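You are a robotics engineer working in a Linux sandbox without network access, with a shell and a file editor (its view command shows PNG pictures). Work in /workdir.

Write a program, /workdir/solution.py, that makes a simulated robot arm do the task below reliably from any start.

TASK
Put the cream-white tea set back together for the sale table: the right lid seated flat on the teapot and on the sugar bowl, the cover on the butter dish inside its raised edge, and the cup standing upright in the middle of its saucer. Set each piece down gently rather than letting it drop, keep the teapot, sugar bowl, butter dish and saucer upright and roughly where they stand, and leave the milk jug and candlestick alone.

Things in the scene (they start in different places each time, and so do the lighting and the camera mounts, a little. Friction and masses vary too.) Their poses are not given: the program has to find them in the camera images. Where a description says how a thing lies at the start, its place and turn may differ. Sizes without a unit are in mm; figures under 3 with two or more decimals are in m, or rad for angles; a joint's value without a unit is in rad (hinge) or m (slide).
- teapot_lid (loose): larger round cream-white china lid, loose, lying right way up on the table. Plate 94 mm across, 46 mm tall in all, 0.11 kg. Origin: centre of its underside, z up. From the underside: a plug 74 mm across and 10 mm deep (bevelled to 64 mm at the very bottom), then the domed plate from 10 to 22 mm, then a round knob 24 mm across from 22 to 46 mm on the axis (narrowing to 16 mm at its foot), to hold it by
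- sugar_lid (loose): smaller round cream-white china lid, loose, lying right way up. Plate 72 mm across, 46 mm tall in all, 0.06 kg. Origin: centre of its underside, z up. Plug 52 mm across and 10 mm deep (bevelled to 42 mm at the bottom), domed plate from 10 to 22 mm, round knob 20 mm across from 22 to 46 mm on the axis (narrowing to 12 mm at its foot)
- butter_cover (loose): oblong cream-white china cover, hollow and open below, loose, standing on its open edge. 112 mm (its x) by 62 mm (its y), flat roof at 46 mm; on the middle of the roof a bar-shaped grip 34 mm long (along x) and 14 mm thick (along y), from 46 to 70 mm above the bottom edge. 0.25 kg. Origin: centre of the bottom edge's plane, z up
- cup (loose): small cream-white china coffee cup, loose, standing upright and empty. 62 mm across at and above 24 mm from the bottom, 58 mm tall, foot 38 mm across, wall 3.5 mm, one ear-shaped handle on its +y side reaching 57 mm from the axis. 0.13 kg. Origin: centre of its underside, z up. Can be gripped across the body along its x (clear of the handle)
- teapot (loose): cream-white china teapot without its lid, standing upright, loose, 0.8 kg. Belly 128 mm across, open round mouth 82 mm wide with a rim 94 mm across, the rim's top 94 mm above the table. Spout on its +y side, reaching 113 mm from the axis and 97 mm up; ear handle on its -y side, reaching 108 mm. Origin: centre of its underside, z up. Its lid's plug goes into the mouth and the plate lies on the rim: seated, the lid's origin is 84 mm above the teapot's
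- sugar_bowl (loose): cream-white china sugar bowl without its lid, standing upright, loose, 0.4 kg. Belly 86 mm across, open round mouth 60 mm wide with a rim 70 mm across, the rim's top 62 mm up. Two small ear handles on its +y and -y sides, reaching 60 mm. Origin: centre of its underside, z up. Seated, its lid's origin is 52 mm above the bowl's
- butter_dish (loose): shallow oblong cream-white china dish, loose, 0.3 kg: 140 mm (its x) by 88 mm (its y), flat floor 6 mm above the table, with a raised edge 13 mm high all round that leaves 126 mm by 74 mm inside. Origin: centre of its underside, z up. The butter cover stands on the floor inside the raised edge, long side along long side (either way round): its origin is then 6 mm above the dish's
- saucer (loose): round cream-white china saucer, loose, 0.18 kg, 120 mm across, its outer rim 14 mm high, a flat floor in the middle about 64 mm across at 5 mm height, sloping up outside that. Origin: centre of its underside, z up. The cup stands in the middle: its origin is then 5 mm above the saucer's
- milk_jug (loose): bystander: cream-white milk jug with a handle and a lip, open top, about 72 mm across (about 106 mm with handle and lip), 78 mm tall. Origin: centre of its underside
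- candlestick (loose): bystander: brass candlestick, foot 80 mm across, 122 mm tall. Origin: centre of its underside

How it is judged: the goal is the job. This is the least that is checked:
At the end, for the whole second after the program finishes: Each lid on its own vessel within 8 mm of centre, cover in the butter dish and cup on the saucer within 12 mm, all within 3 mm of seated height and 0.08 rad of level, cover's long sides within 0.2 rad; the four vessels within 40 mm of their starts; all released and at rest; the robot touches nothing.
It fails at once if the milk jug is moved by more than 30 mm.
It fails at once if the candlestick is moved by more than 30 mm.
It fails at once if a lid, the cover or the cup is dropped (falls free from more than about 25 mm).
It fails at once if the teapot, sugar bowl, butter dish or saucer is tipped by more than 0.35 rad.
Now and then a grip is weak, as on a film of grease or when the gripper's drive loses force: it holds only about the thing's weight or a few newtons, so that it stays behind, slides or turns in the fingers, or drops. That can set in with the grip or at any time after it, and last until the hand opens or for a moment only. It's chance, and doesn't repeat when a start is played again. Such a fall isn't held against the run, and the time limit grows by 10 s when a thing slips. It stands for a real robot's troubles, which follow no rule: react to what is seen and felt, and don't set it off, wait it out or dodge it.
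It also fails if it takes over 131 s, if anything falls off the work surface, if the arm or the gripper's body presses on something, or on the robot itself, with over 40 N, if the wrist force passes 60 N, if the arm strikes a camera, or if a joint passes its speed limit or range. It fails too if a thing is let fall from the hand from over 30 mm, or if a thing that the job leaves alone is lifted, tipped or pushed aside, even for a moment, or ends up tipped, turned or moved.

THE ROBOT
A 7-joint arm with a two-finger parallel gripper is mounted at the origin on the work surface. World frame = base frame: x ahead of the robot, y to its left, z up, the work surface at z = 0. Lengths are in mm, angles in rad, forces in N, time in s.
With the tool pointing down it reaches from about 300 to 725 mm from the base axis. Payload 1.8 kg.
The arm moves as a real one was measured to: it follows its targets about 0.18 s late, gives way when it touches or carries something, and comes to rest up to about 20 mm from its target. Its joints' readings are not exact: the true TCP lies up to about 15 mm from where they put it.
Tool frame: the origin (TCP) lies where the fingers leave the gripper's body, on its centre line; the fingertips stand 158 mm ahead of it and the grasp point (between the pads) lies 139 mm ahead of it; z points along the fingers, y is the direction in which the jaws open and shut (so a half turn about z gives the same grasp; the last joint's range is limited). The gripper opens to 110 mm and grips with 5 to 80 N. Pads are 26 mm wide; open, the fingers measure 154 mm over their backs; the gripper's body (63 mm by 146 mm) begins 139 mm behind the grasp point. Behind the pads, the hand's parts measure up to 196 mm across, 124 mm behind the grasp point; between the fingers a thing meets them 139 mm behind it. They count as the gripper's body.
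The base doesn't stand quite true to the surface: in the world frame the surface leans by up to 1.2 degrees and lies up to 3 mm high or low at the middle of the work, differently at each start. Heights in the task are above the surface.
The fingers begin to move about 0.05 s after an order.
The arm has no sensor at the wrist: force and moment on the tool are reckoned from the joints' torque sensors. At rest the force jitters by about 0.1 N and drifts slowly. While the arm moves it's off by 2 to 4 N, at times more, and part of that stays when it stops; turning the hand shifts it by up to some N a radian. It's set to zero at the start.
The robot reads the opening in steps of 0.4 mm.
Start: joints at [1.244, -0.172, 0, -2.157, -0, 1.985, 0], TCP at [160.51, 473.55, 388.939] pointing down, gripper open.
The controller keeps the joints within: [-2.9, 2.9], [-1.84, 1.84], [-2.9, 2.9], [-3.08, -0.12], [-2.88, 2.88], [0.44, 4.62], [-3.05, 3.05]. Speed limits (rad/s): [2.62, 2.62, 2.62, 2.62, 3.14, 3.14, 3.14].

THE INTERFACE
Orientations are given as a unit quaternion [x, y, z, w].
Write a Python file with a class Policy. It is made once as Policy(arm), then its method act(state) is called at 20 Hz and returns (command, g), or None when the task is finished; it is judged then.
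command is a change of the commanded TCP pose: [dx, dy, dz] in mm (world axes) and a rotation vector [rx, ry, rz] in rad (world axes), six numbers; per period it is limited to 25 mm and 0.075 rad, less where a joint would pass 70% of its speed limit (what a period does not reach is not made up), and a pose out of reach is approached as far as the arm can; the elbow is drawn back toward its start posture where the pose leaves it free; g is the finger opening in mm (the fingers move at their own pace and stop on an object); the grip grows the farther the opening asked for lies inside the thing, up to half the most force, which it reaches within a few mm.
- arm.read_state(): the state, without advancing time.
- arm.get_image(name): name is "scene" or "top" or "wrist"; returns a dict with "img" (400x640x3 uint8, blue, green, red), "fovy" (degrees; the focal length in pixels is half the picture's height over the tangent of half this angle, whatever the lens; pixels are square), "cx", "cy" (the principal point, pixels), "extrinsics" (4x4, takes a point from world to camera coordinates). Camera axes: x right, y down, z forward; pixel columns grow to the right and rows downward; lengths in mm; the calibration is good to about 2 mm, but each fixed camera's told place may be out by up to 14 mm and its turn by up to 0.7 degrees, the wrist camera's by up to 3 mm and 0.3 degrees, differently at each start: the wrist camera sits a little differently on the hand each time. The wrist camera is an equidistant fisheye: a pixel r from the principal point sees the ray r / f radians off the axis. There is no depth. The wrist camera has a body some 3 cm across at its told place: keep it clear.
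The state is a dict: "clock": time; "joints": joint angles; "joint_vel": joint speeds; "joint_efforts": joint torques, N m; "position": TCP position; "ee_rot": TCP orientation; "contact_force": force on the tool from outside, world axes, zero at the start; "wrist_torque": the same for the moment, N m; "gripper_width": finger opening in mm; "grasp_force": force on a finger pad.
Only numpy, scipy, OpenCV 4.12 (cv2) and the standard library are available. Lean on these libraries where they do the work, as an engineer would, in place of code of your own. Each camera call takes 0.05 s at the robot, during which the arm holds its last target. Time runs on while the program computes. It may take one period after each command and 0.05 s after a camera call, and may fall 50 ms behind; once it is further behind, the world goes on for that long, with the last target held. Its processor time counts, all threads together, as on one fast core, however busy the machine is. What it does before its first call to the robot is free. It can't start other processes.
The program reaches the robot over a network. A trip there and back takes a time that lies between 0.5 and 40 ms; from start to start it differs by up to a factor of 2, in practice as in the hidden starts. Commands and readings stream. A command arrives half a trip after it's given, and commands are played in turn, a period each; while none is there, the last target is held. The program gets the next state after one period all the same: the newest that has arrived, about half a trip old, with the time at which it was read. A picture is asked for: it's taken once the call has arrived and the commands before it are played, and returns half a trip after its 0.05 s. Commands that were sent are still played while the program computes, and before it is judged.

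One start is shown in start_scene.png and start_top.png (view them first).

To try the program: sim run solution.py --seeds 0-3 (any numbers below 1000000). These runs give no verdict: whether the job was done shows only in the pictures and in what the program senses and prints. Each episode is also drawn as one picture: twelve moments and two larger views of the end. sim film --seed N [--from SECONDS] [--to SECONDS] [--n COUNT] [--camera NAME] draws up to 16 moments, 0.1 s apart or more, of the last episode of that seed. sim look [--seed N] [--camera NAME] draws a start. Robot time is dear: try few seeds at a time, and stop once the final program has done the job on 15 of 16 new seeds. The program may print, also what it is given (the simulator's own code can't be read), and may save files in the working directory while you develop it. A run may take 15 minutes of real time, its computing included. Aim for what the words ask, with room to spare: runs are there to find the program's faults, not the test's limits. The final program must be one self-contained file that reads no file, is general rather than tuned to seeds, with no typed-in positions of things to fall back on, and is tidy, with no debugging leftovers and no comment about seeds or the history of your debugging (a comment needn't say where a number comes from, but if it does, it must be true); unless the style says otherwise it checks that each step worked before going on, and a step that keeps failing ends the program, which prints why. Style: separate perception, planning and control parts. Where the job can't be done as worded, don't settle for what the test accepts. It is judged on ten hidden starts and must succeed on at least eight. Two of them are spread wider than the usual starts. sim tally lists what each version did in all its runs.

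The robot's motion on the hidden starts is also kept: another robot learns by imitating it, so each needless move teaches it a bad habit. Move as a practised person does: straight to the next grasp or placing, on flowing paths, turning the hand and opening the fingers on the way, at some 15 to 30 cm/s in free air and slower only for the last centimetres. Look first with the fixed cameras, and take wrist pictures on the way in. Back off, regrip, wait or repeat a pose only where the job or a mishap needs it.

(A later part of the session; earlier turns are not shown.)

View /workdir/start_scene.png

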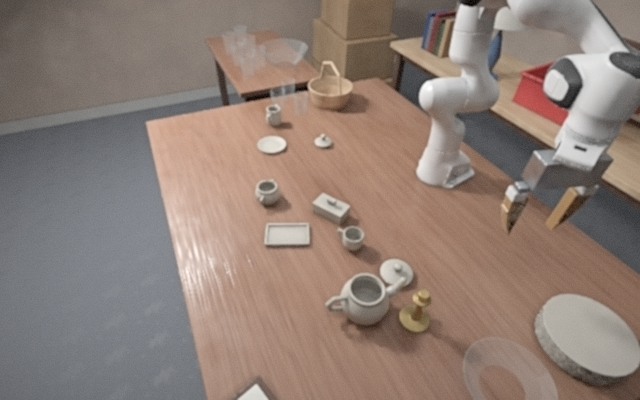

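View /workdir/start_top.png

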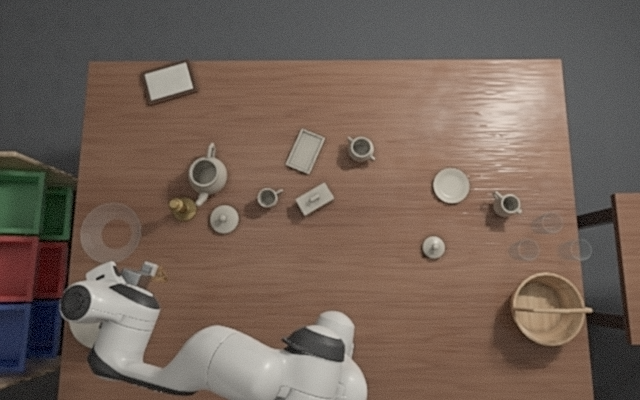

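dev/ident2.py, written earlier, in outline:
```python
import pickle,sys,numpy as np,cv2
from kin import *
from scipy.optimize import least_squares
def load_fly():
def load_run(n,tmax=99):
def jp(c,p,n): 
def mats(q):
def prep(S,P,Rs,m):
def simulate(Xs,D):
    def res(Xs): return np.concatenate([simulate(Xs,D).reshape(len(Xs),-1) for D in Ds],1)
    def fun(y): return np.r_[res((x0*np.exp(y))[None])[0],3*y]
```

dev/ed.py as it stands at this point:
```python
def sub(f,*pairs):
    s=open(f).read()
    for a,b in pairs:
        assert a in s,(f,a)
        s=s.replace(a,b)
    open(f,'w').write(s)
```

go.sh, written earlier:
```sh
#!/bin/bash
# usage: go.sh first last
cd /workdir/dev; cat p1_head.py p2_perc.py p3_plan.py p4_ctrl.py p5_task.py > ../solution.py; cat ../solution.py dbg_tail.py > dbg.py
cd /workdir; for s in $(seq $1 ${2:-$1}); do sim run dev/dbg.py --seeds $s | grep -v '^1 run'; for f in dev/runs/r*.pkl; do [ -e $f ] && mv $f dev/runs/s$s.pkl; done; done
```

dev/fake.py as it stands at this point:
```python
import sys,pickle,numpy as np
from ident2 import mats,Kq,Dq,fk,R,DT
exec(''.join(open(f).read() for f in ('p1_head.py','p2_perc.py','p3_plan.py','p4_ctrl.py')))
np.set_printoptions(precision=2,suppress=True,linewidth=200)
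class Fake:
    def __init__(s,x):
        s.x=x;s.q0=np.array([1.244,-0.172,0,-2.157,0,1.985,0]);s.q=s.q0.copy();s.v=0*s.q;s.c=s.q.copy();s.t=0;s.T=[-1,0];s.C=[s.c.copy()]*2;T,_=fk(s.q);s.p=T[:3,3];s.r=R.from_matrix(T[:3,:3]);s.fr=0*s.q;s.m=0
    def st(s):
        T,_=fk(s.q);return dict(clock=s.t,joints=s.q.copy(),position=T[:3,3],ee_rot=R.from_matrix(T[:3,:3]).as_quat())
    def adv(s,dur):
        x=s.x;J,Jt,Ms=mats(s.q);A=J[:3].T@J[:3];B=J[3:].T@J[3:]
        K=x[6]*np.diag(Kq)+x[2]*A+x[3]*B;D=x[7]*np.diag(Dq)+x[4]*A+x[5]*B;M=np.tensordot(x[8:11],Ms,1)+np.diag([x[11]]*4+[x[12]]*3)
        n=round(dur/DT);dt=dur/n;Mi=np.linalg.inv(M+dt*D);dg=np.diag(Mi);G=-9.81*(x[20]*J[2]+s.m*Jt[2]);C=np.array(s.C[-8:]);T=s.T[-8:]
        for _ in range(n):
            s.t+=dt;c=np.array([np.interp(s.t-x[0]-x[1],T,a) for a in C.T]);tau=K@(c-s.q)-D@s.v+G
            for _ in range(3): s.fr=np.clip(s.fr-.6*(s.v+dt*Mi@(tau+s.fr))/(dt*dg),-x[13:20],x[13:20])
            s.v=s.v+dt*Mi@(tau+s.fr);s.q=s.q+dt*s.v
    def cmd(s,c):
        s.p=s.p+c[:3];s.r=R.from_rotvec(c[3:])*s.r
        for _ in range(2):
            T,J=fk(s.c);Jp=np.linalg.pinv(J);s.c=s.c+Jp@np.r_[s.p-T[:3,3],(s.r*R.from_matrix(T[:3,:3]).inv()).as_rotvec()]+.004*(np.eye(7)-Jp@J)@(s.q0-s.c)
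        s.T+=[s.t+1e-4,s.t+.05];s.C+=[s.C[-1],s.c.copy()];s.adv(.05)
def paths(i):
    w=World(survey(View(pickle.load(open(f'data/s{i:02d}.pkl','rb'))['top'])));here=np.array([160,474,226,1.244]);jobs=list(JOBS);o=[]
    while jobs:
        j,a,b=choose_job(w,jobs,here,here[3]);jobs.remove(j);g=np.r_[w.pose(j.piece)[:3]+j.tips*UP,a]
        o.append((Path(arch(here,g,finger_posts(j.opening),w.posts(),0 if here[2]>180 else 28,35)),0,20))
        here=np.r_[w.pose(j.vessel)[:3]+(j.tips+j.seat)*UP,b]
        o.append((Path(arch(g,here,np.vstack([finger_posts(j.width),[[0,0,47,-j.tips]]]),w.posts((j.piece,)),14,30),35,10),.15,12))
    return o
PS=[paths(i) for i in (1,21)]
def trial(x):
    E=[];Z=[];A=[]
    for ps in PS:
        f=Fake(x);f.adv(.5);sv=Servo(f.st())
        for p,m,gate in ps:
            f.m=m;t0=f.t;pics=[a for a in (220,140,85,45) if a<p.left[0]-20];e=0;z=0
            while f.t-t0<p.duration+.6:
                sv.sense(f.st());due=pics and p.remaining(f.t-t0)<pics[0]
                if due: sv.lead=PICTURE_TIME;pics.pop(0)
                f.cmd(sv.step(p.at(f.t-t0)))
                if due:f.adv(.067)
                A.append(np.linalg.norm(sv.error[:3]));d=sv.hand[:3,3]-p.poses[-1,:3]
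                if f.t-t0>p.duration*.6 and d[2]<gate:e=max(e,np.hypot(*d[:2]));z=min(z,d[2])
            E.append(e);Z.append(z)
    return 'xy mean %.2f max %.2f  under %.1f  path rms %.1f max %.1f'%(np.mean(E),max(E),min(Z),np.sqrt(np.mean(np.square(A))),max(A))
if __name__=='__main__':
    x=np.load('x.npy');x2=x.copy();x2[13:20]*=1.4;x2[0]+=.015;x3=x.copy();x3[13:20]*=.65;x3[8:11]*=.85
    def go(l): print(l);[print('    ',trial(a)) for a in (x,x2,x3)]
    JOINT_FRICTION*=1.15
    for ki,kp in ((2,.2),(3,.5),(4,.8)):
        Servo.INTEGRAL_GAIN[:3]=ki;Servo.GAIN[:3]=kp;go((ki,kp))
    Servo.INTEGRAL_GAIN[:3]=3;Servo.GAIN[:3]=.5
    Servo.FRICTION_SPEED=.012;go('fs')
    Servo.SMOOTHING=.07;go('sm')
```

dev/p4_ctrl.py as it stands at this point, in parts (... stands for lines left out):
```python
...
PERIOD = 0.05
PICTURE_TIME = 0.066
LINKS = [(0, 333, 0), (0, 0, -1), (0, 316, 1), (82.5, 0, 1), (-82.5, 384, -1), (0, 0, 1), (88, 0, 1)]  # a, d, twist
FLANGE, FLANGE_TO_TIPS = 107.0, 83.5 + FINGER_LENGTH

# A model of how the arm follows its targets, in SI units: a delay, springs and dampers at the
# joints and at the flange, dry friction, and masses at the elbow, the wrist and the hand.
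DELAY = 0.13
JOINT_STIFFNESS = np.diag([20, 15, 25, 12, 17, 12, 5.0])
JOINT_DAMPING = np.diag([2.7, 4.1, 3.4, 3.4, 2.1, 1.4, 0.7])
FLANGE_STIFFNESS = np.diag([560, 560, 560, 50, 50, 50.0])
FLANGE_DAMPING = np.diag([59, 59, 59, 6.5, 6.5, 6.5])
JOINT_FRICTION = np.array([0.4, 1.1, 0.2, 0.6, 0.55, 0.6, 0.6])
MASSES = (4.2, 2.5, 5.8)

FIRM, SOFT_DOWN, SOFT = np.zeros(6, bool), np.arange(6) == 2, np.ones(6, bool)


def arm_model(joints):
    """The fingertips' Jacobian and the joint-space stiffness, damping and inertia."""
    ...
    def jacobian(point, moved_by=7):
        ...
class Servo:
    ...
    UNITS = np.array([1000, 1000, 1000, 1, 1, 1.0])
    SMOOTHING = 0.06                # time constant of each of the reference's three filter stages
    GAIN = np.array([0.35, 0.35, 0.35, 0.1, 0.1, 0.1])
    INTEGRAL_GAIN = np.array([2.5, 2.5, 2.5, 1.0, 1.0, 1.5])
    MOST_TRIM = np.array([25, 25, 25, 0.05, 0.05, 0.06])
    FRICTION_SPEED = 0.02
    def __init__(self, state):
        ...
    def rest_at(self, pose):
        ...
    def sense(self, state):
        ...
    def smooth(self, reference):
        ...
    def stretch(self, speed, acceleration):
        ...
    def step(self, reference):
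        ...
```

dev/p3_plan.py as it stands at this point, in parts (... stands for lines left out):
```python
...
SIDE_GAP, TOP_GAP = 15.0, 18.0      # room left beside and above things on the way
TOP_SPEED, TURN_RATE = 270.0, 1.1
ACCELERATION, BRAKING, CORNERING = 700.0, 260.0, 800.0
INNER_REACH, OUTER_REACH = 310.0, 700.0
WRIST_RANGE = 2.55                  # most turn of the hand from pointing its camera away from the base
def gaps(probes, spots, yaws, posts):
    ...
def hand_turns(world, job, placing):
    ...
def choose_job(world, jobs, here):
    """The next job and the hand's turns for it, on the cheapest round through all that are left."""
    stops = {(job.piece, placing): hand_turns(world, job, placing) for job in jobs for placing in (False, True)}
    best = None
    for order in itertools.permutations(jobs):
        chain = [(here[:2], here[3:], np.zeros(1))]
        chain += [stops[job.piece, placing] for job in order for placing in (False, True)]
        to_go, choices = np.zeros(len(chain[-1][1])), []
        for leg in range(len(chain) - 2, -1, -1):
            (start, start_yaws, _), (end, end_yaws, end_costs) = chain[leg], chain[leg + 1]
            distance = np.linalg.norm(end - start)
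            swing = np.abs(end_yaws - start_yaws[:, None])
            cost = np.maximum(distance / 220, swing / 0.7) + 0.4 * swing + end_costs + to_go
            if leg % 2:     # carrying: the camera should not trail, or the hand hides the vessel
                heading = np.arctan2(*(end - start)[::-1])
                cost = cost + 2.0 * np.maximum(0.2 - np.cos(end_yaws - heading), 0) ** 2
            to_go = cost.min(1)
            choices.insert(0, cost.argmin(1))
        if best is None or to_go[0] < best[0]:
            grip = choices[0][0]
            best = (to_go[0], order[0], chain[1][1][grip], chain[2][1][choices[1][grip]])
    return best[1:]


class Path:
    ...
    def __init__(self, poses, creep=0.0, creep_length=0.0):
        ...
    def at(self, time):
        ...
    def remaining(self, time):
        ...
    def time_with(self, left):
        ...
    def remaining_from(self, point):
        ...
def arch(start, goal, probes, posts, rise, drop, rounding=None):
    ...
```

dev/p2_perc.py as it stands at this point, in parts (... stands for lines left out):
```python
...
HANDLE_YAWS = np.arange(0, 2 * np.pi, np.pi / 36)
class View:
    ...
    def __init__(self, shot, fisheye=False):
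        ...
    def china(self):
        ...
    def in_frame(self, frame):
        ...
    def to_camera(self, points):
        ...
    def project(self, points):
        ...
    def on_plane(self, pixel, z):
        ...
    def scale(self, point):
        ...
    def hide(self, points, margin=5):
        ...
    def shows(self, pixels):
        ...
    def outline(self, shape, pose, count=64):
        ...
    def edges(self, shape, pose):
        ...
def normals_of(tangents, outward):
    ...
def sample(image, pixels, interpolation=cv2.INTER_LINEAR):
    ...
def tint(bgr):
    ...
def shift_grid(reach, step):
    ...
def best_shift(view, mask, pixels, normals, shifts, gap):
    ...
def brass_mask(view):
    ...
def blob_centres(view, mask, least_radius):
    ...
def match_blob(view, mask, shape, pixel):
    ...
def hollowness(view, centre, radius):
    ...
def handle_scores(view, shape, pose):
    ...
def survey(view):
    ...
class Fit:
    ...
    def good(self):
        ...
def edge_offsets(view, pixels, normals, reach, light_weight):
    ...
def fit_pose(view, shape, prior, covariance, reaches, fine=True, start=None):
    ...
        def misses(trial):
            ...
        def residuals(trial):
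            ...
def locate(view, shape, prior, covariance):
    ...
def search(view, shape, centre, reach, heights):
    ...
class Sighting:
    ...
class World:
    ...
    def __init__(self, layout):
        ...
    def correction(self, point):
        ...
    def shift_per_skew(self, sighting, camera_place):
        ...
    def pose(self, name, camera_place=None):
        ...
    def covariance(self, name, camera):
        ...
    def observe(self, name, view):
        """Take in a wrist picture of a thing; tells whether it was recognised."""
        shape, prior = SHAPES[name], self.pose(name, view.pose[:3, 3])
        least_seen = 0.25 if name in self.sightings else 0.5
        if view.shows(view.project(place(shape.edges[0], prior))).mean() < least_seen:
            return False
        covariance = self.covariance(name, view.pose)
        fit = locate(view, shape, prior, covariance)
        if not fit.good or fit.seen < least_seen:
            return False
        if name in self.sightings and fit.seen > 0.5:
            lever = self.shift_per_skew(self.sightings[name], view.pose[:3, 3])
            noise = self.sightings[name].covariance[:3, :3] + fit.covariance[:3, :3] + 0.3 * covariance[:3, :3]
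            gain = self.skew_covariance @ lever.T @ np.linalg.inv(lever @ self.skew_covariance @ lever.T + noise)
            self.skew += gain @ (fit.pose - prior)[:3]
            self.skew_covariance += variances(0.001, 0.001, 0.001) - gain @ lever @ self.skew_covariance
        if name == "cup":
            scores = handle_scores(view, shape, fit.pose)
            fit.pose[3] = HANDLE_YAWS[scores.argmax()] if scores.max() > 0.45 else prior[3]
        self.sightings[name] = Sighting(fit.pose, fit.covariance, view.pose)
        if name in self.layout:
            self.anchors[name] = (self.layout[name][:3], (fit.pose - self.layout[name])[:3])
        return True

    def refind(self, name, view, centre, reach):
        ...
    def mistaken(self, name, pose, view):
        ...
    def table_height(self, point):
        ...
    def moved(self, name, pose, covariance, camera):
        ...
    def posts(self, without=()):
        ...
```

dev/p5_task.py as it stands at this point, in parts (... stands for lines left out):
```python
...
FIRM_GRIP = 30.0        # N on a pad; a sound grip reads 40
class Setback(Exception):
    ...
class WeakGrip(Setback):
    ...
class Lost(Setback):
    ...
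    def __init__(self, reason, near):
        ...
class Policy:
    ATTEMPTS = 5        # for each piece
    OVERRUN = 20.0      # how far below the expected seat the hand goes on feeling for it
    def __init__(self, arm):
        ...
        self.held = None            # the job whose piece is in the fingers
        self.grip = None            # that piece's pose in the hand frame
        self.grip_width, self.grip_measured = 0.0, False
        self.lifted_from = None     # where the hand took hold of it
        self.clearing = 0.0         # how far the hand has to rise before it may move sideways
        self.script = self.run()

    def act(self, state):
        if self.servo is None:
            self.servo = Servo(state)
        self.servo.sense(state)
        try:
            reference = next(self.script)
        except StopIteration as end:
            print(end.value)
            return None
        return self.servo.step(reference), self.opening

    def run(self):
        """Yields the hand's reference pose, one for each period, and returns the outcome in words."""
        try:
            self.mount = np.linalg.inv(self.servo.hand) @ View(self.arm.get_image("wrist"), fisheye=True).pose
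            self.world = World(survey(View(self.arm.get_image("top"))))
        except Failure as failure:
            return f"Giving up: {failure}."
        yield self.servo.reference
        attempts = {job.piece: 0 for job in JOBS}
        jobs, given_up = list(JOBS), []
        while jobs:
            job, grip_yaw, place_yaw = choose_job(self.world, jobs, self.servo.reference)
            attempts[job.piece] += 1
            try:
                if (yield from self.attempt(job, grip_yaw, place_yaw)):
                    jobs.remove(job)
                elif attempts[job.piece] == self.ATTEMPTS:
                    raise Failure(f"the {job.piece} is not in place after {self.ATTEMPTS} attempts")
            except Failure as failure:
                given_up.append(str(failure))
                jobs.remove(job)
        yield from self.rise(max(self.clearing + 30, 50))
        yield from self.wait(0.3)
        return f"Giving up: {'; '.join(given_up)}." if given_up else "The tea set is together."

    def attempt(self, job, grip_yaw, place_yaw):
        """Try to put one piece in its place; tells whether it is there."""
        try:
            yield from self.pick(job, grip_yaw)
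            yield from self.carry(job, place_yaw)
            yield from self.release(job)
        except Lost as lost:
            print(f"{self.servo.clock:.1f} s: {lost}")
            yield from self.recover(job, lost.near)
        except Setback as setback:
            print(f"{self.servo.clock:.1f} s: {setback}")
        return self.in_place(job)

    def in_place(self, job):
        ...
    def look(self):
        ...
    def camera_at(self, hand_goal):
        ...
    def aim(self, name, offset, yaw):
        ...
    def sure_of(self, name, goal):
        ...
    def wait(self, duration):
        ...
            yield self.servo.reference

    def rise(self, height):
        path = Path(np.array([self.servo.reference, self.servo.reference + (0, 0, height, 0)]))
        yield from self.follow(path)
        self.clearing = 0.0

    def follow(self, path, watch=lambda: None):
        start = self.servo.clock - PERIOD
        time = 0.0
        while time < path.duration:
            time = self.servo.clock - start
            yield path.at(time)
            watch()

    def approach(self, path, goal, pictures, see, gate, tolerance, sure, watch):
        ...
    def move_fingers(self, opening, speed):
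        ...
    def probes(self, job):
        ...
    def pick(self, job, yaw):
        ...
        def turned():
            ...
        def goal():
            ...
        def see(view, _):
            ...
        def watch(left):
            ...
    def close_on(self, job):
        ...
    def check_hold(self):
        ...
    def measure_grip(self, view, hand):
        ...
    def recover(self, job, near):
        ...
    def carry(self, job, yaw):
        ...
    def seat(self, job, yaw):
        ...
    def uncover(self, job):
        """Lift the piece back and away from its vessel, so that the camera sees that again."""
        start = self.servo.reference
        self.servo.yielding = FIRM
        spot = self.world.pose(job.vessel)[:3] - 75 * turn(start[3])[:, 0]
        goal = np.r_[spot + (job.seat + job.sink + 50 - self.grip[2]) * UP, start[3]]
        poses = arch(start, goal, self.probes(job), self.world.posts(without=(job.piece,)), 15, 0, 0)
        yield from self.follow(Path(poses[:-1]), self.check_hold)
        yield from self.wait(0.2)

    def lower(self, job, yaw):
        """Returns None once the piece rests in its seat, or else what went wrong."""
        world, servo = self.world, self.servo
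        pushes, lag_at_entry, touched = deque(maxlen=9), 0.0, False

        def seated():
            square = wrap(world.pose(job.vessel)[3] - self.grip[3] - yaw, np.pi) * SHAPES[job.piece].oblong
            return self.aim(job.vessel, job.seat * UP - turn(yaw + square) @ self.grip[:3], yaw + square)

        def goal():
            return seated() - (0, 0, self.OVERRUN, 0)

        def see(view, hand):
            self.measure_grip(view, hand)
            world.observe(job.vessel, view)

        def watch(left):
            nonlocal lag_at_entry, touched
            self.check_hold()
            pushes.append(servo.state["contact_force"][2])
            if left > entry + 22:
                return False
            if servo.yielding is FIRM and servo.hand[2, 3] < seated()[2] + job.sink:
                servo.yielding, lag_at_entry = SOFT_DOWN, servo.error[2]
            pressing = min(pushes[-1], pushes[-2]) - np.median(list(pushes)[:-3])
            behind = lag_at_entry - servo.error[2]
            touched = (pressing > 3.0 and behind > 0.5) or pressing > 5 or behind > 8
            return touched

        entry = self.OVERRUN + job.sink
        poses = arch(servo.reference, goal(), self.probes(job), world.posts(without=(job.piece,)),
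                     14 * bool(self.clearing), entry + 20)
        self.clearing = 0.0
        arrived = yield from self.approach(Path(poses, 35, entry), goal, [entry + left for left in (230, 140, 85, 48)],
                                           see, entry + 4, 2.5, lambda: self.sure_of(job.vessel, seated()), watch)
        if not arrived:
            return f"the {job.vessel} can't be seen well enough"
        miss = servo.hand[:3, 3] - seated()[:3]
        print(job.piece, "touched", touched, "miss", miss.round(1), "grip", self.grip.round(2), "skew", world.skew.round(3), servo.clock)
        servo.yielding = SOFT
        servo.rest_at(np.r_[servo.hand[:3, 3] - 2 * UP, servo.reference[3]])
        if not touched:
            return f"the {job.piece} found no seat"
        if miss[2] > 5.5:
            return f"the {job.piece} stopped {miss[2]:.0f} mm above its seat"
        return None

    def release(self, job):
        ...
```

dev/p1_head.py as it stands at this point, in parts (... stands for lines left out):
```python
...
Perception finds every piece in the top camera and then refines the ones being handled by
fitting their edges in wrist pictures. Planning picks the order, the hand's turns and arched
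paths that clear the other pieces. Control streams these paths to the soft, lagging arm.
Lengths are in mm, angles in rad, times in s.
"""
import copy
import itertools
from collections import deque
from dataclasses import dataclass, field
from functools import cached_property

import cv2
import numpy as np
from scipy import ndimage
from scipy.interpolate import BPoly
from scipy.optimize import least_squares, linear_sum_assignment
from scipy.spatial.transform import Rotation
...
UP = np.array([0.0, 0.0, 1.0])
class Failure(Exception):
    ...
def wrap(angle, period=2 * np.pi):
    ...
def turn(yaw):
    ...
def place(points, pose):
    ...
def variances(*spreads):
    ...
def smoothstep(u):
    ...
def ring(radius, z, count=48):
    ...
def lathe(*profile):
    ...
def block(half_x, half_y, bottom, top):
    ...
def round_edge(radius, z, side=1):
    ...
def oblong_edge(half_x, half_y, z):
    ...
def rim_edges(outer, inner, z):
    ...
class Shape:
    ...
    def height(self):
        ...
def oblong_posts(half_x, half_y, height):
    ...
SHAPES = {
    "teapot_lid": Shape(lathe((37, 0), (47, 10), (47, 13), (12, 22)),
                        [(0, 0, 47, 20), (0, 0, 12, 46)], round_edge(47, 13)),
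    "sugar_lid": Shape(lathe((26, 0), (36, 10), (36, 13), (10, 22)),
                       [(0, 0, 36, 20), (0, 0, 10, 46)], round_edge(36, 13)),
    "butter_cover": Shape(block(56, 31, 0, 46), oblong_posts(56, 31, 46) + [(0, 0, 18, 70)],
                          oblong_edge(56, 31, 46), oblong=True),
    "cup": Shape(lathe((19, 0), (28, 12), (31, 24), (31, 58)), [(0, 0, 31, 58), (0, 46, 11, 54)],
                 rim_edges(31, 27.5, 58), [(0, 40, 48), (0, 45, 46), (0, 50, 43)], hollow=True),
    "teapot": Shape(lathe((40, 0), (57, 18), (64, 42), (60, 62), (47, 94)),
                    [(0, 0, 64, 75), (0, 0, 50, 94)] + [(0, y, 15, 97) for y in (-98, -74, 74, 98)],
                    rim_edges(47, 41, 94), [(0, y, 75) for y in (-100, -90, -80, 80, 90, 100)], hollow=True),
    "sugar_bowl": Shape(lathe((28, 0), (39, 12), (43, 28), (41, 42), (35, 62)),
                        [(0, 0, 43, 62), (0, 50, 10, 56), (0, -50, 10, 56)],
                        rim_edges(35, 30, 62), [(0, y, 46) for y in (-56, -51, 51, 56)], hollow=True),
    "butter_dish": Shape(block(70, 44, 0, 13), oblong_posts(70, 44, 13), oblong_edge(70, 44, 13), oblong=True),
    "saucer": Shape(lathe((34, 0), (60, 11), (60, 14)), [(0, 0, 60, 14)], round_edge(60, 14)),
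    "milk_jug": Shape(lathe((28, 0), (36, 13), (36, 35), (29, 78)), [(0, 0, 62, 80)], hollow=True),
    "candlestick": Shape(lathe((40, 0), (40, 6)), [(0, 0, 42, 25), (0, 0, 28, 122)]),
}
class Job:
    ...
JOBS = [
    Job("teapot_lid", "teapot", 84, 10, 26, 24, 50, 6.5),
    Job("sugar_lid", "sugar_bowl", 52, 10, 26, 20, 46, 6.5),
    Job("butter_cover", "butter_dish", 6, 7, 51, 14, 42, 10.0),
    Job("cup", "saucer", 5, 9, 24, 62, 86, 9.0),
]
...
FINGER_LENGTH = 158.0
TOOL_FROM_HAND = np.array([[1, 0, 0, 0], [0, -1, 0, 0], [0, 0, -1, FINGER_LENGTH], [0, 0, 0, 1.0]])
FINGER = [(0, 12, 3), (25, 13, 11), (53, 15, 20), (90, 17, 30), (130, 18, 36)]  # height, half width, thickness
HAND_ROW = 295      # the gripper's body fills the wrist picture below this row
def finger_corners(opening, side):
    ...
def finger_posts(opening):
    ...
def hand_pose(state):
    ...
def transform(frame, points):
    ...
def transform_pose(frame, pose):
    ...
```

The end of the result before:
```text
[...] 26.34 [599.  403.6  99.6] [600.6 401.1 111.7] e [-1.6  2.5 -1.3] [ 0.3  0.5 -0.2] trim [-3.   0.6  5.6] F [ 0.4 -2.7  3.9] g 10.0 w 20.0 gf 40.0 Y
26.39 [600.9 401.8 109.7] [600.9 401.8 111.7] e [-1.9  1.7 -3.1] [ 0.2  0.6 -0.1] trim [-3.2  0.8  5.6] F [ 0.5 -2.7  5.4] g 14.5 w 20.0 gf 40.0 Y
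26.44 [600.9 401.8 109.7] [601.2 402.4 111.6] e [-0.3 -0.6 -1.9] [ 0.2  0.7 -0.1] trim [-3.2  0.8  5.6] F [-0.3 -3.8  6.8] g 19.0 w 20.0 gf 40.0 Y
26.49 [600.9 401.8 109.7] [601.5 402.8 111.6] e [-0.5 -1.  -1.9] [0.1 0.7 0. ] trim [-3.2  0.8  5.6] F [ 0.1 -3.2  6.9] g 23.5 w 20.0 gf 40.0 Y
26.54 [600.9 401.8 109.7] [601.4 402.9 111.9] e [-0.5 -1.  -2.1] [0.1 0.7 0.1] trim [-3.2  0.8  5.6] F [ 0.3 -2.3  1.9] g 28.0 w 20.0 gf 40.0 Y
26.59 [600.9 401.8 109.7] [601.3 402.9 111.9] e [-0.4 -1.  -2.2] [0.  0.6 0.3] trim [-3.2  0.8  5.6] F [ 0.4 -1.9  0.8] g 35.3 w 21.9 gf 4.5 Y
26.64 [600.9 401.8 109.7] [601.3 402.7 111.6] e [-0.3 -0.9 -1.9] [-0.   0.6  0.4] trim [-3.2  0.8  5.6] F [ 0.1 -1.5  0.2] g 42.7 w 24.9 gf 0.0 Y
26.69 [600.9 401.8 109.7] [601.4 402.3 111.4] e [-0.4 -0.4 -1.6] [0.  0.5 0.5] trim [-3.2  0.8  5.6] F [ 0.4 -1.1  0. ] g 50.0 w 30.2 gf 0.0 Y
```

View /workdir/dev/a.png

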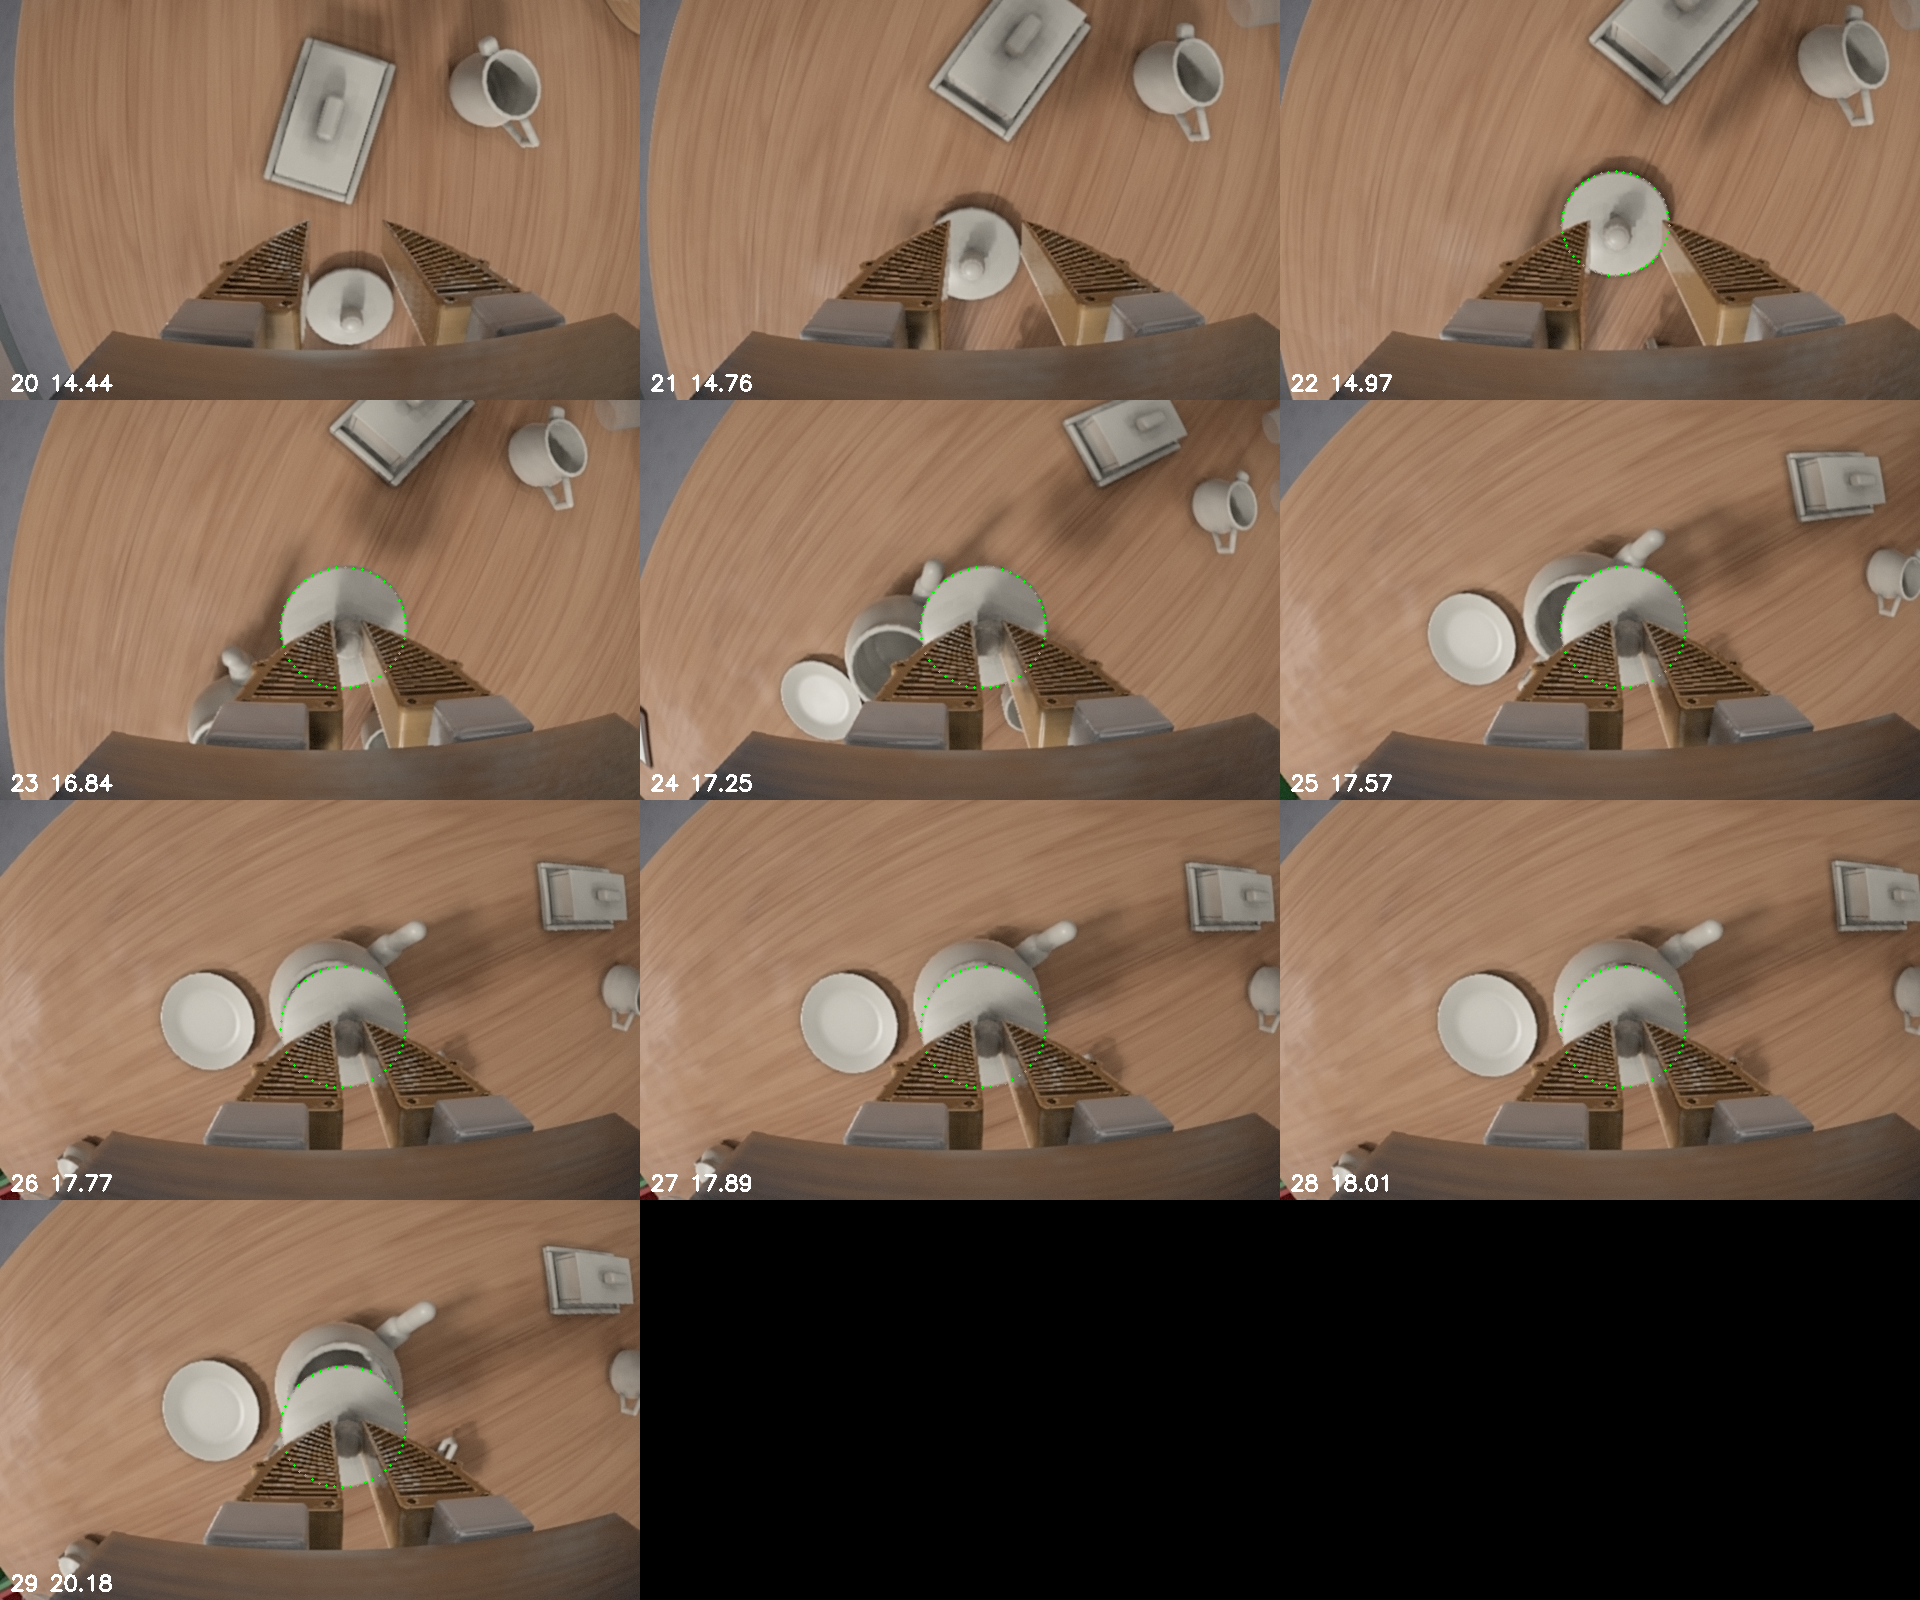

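```bash
cd /workdir/dev; cat > ident3.py <<'E'
from ident2 import *
import ident2
from scipy.ndimage import maximum_filter1d
Ds=[]
for n in (8,9,14,21,3):
    D=prep(*load_run(n));L=pickle.load(open(f'runs/s{n}.pkl','rb'))['log'][:-1];y=np.array([l['y'] for l in L],float)
    D['w']=1-maximum_filter1d(y,13,origin=5);Ds.append(D)
x0=np.load('x.npy');x0[1]=.02;x0[0]=.06;x0[11]=.1;x0[12]=.03
def res(Xs): return np.concatenate([simulate(Xs,D).reshape(len(Xs),-1) for D in Ds],1)
def fun(y): return np.r_[res((x0*np.exp(y))[None])[0],3*y]
def jac(y):
    r=res(x0*np.exp(y+np.vstack([0*y,.02*np.eye(len(y))])));return np.vstack([((r[1:]-r[0])/.02).T,3*np.eye(len(y))])
r=least_squares(fun,0*x0,jac,max_nfev=14,verbose=1,loss='soft_l1',f_scale=2);x=x0*np.exp(r.x)
print(dict(zip(names,x.round(3).tolist())));np.save('x2.npy',x)
for D in Ds: e=simulate(x[None],D)[0];print(e.std(0),e.mean(0),abs(e).max(0))
E
python3 ident3.py; python3 show.py 14 plot
```

View /workdir/dev/a.png

```text
The maximum number of function evaluations is exceeded.
Function evaluations 14, initial cost 8.1998e+03, final cost 6.6770e+03, first-order optimality 1.49e+01.
{'d': 0.053, 'tf': 0.007, 'kx': 674.645, 'kr': 54.251, 'dx': 80.76, 'dr': 8.223, 'ks': 0.525, 'ds': 0.765, 'me': 8.127, 'mw': 2.304, 'mh': 7.12, 'a1': 0.015, 'a2': 0.011, 'f1': 0.478, 'f2': 1.572, 'f3': 0.543, 'f4': 0.943, 'f5': 0.539, 'f6': 0.573, 'f7': 0.599, 'g': 0.61}
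[1.549 1.233 0.984 0.239 0.366 0.422] [-0.907  0.135  0.019  0.123 -0.137 -0.024] [5.888 4.324 3.171 0.724 1.531 1.292]
[1.924 1.258 0.879 0.277 0.388 0.376] [-1.442  0.285  0.111  0.064 -0.062 -0.03 ] [7.493 4.498 3.406 1.195 1.239 1.464]
[1.421 0.943 1.082 0.289 0.375 0.487] [-0.812  0.152 -0.037  0.144 -0.098 -0.246] [4.974 3.789 4.337 1.326 1.775 1.804]
[1.58  1.018 1.101 0.285 0.392 0.429] [-1.225 -0.021  0.256  0.07  -0.15  -0.135] [5.459 3.491 3.422 1.01  1.308 1.399]
[1.922 1.142 1.287 0.338 0.383 0.441] [-1.743  0.684  0.215  0.191 -0.108  0.093] [7.363 4.749 3.968 1.318 1.591 1.736]
```

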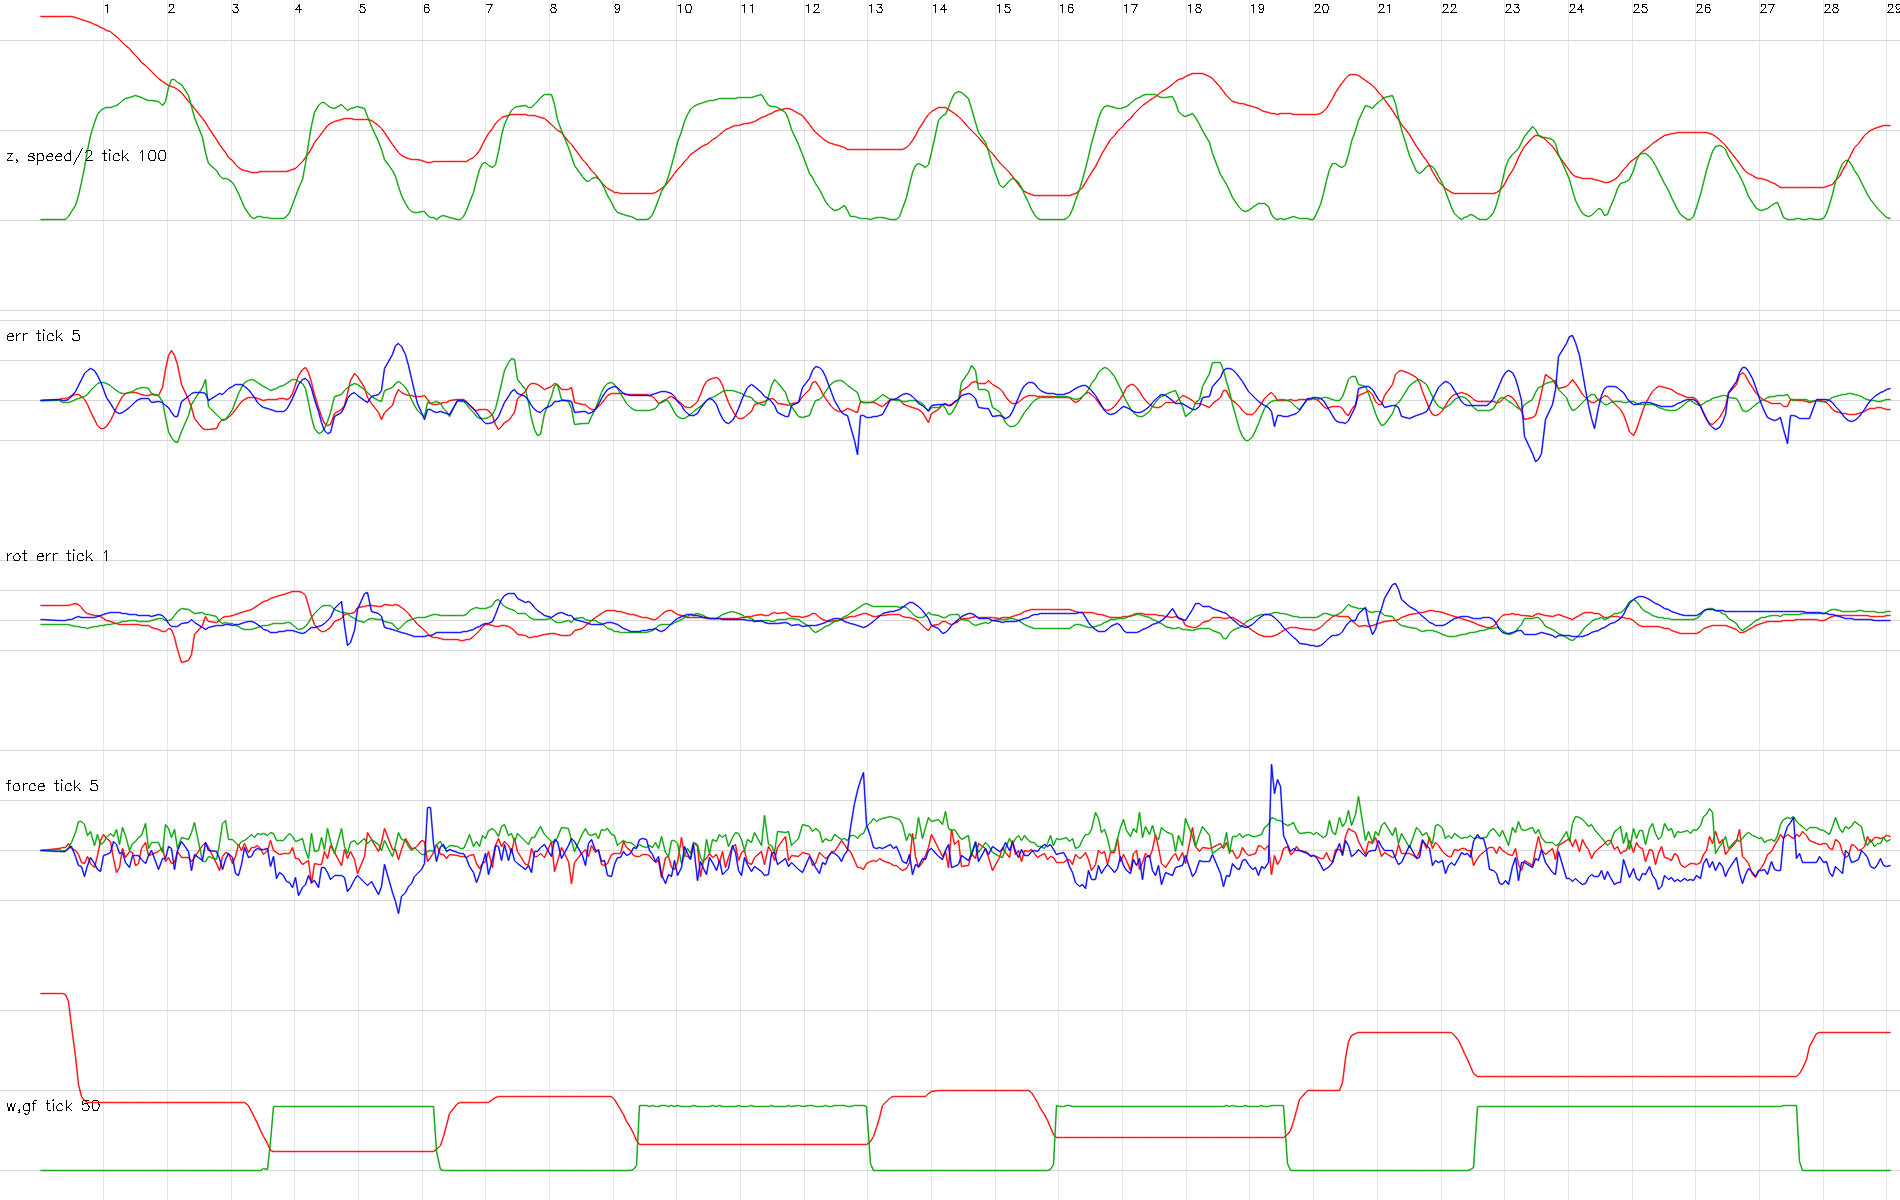

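```bash
cd /workdir/dev; python3 - <<'E'
from ed import sub
sub('p4_ctrl.py',("DELAY = 0.13","DELAY = 0.115"),("[20, 15, 25, 12, 17, 12, 5.0]","[21, 16, 26, 13, 18, 13, 5.0]"),("[2.7, 4.1, 3.4, 3.4, 2.1, 1.4, 0.7]","[3.1, 4.6, 3.8, 3.8, 2.3, 1.5, 0.8]"),
("[560, 560, 560, 50, 50, 50.0]","[675, 675, 675, 54, 54, 54.0]"),("[59, 59, 59, 6.5, 6.5, 6.5]","[81, 81, 81, 8.2, 8.2, 8.2]"),("[0.4, 1.1, 0.2, 0.6, 0.55, 0.6, 0.6]","[0.45, 1.5, 0.5, 0.9, 0.5, 0.55, 0.55]"),("(4.2, 2.5, 5.8)","(8.1, 2.3, 7.1)"))
sub('p3_plan.py',("2.0 * np.maximum(0.2 - np.cos(end_yaws - heading), 0) ** 2","5 * np.maximum(0.6 - np.cos(end_yaws - heading), 0) ** 2"))
sub('p2_perc.py',("least_seen = 0.25 if name in self.sightings else 0.5","least_seen = 0.25 if name in self.sightings else 0.4"))
s=open('p5_task.py').read()
a=s.index("    def act(");b=s.index("    def attempt(")
s=s[:a]+'''    def act(self, state):
        if self.servo is None:
            self.servo = Servo(state)
        self.servo.sense(state)
        try:
            reference = next(self.script)
        except StopIteration:
            print("The tea set is together.")
            return None
        except Failure as failure:
            print(f"Giving up: {failure}.")
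            return None
        return self.servo.step(reference), float(self.opening)

    def run(self):
        """The whole job. Like the steps below, it yields the hand's reference pose for each period."""
        self.mount = np.linalg.inv(self.servo.hand) @ View(self.arm.get_image("wrist"), fisheye=True).pose
        self.world = World(survey(View(self.arm.get_image("top"))))
        yield self.servo.reference
        jobs, attempts = list(JOBS), Counter()
        while jobs:
            job, grip_yaw, place_yaw = choose_job(self.world, jobs, self.servo.reference)
            attempts[job.piece] += 1
            if (yield from self.attempt(job, grip_yaw, place_yaw)):
                jobs.remove(job)
            elif attempts[job.piece] == self.ATTEMPTS:
                raise Failure(f"the {job.piece} is not in place after {self.ATTEMPTS} attempts")
        end = self.servo.reference
        yield from self.follow(Path(np.array([end, end + (0, 0, self.clearing + 30, 0)])))
        yield from self.wait(0.2)

'''+s[b:]
a=s.index("    def rise(");b=s.index("    def follow(")
s=s[:a]+s[b:]
open('p5_task.py','w').write(s)
sub('p1_head.py',("import deque","import Counter, deque"))
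sub('p5_task.py',("- 75 * turn(start[3])[:, 0]","- 100 * turn(start[3])[:, 0]"),
('''        yield from self.follow(Path(poses[:-1]), self.check_hold)
        yield from self.wait(0.2)
''','''        yield from self.follow(Path(poses), self.check_hold)
        yield from self.wait(0.15)
        self.clearing = 0.0
        self.see_vessel(*self.look())
'''),
('''        def see(view, hand):
            self.measure_grip(view, hand)
            world.observe(job.vessel, view)

''',''),("                                           see, entry + 4","                                           self.see_vessel, entry + 4"),
("    def lower(self","    def see_vessel(self, view, hand):\n        self.measure_grip(view, hand)\n        self.world.observe(self.held.vessel, view)\n\n    def lower(self"),
("or pressing > 5 or behind > 8","or pressing > 5 or servo.error[2] < -9"),
("if miss[2] > 5.5:","if miss[2] > 2 + job.sink / 2:"))
E
./go.sh 2; ./go.sh 24 29
```

```text
seed 2: ran (29.02 s, 0.33 s of it while the program computed)
  peaks (forces smoothed over 0.04 s; joint_speed as a share of its limit): {'wrist_N': 9.08, 'joint_speed': 0.38}
  printed:
    sugar_lid touched True miss [-0.1  0.5  0.6] grip [  0.94  -1.47 -26.52  -0.59] skew [ 0.019  0.002 -0.007] 5.6583
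       after [-0.62 -0.38 -1.8  -2.75]
    butter_cover touched True miss [ 0.5  2.1 -0.9] grip [ -0.8   -1.62 -52.92   3.14] skew [ 0.019  0.004 -0.006] 12.8417
       after [ 0.59  1.57 -0.55  0.01]
    cup touched True miss [ 1.5  0.2 -1.4] grip [  0.09  -1.49 -25.06   4.46] skew [ 0.02   0.004 -0.01 ] 19.775
       after [ 1.99  0.41 -0.94  4.85]
    teapot_lid touched True miss [1.7 0.4 2. ] grip [ -1.34  -1.38 -28.45  -0.39] skew [ 0.019  0.005 -0.009] 26.2583
       after [ 1.32 -0.31 -0.03 -0.38]
    The tea set is together.
seed 2 drawn, picture: /workdir/pics/film_39_2.png
seed 24: ran (27.02 s, 0.17 s of it while the program computed)
  peaks (forces smoothed over 0.04 s; joint_speed as a share of its limit): {'wrist_N': 7.76, 'joint_speed': 0.5}
  printed:
    sugar_lid touched True miss [ 0.9  1.4 -0.3] grip [  1.14   1.35 -26.95  -0.98] skew [ 0.006 -0.001 -0.014] 5.8083
       after [ 0.62  0.38 -1.55 -0.59]
    cup touched True miss [ 0.8 -2.4  0.1] grip [  0.3    1.9  -23.9   -1.04] skew [ 0.007  0.002 -0.013] 12.1333
       after [ 0.54 -4.01 -1.6  -0.45]
    teapot_lid touched True miss [0.1 0.3 0.2] grip [ -0.95   1.83 -25.77  -0.39] skew [ 0.006  0.001 -0.014] 18.5583
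       after [ 0.06  0.86 -0.22 -2.93]
    butter_cover touched True miss [-0.5 -0.8 -0.3] grip [-3.470e+00  1.330e+00 -5.342e+01  1.000e-02] skew [ 0.008  0.005 -0.013] 24.2417
       after [-0.12 -0.56  0.2   0.01]
    The tea set is together.
seed 24 drawn, picture: /workdir/pics/film_40_24.png
seed 25: ran (26.94 s, 0.21 s of it while the program computed)
  peaks (forces smoothed over 0.04 s; joint_speed as a share of its limit): {'wrist_N': 7.08, 'joint_speed': 0.47}
  printed:
    butter_cover touched True miss [-0.6  0.2 -0.6] grip [  0.17   1.21 -55.14   3.14] skew [ 0.001  0.003 -0.009] 6.45
       after [-1.05  1.52 -2.11  0.01]
    teapot_lid touched True miss [-0.4  0.4  1.7] grip [ -0.52   0.86 -27.84   0.59] skew [ 0.012  0.004 -0.013] 12.2333
       after [-1.67  0.48 -0.47 -0.6 ]
    sugar_lid touched True miss [-0.2 -0.8 -0.2] grip [ -0.74   0.51 -26.37   0.19] skew [ 0.014  0.004 -0.017] 17.3667
       after [-1.68  0.38 -2.17 -1.97]
    cup touched True miss [ 3.6 -0.3 -3. ] grip [  0.65   1.03 -26.28   4.98] skew [ 0.017  0.004 -0.015] 24.1167
       after [ 3.37  0.37 -1.17  5.36]
    The tea set is together.
seed 25 drawn, picture: /workdir/pics/film_41_25.png
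seed 26: ran (31.83 s, 0.15 s of it while the program computed)
  peaks (forces smoothed over 0.04 s; joint_speed as a share of its limit): {'wrist_N': 6.86, 'joint_speed': 0.42}
  printed:
    3.7 s: the grip on the cup is weak
       WEAK at 3.68 cup [500. 248.  23.]
    cup touched True miss [ 0.8  0.4 -7.4] grip [  1.13   0.21 -22.97   0.88] skew [ 0.    -0.002 -0.008] 9.3
       after [ 2.25  1.33 -7.55  0.9 ]
    12.5 s: the grip on the teapot_lid is weak
       WEAK at 12.46 teapot_lid [ 456. -292.   32.]
    teapot_lid touched True miss [-0.4 -2.   2.3] grip [ -0.05  -1.1  -27.     0.  ] skew [ 0.005 -0.01  -0.009] 17.6333
       after [ 0.01 -1.22  1.31 -0.6 ]
    butter_cover touched True miss [-0.1  1.8 -5.8] grip [ -1.46  -0.24 -49.66   3.15] skew [ 0.004 -0.015 -0.006] 24.0583
       after [ 0.03  2.03 -5.39 -0.03]
    sugar_lid touched True miss [ 0.3 -0.6  2. ] grip [ -2.18  -0.37 -25.52   0.  ] skew [ 0.005 -0.018 -0.009] 29.0583
       after [ 0.48 -1.2  -0.72 -2.35]
    The tea set is together.
seed 26 drawn, picture: /workdir/pics/film_42_26.png
seed 27: ran (29.32 s, 0.27 s of it while the program computed)
  peaks (forces smoothed over 0.04 s; joint_speed as a share of its limit): {'wrist_N': 9.18, 'joint_speed': 0.47}
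  printed:
    cup touched True miss [ 1.6  0.7 -2.6] grip [  1.95  -2.83 -25.15   5.06] skew [ 0.009  0.006 -0.013] 6.6
       after [ 2.2  -0.02 -2.14  5.08]
    sugar_lid touched True miss [-0.8 -0.4  1.7] grip [ -0.06  -3.23 -26.48  -0.  ] skew [ 0.015  0.003 -0.011] 12.675
       after [-2.5  -1.98 -1.61 -2.95]
    teapot_lid touched True miss [ 0.1 -1.8  1.6] grip [ -0.06  -3.52 -25.16  -0.19] skew [ 0.019  0.004 -0.012] 18.95
       after [-0.94 -1.57 -1.79 -1.76]
    butter_cover touched True miss [0.4 3.1 0.1] grip [ -2.12  -2.44 -51.63   3.14] skew [ 0.02   0.007 -0.013] 26.5417
       after [-1.59  3.86  0.22  0.01]
    The tea set is together.
seed 27 drawn, picture: /workdir/pics/film_43_27.png
seed 28: ran (30.33 s, 0.22 s of it while the program computed)
  peaks (forces smoothed over 0.04 s; joint_speed as a share of its limit): {'wrist_N': 8.15, 'joint_speed': 0.42}
  printed:
       WEAK at 4.45 sugar_lid [534. 103.  73.]
    sugar_lid touched True miss [ 0.5  0.7 -4.9] grip [  1.09  -0.88 -30.7   -0.4 ] skew [ 0.002  0.007 -0.009] 6.5583
       after [-1.35  2.44 -5.99 -3.13]
    teapot_lid touched True miss [ 0.6 -1.8  2.6] grip [-5.200e-01 -9.800e-01 -2.761e+01 -1.000e-02] skew [ 0.007  0.005 -0.01 ] 12.425
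       after [ 0.35 -1.2   2.02 -2.17]
    cup touched True miss [ 2.6 -1.1 -1.7] grip [ -1.74  -0.18 -25.04   4.8 ] skew [ 0.008  0.007 -0.013] 20.9417
       after [ 3.02 -0.72 -1.64  4.41]
    butter_cover touched True miss [ 0.5 -2.7  0.9] grip [-1.620e+00  4.000e-02 -5.057e+01  0.000e+00] skew [ 0.008  0.007 -0.013] 27.5583
       after [ 0.95 -2.78  1.7  -0.01]
    The tea set is together.
seed 28 drawn, picture: /workdir/pics/film_44_28.png
seed 29: ran (26.73 s, 0.17 s of it while the program computed)
  peaks (forces smoothed over 0.04 s; joint_speed as a share of its limit): {'wrist_N': 7.42, 'joint_speed': 0.5}
  printed:
    teapot_lid touched True miss [-1.   0.9  0.2] grip [  1.56  -1.89 -27.35  -0.57] skew [ 0.023 -0.004 -0.011] 6.0083
       after [-0.92 -0.02 -2.98 -0.57]
    sugar_lid touched True miss [0.4 1.  1. ] grip [  0.07  -1.34 -27.85  -0.2 ] skew [ 0.025 -0.002 -0.014] 11.3667
       after [-0.57 -0.05 -1.24 -0.59]
    cup touched True miss [ 0.5  0.8 -5.2] grip [ -0.65  -0.91 -23.58   4.36] skew [ 0.027 -0.005 -0.016] 17.3417
       after [ 2.07  1.94 -3.89  4.36]
    butter_cover touched True miss [-0.8 -0.6 -1.4] grip [-1.150e+00 -1.280e+00 -5.295e+01 -1.000e-02] skew [ 0.028 -0.003 -0.02 ] 23.9417
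       after [-0.7  -0.57 -1.18  0.  ]
    The tea set is together.
seed 29 drawn, picture: /workdir/pics/film_45_29.png
```

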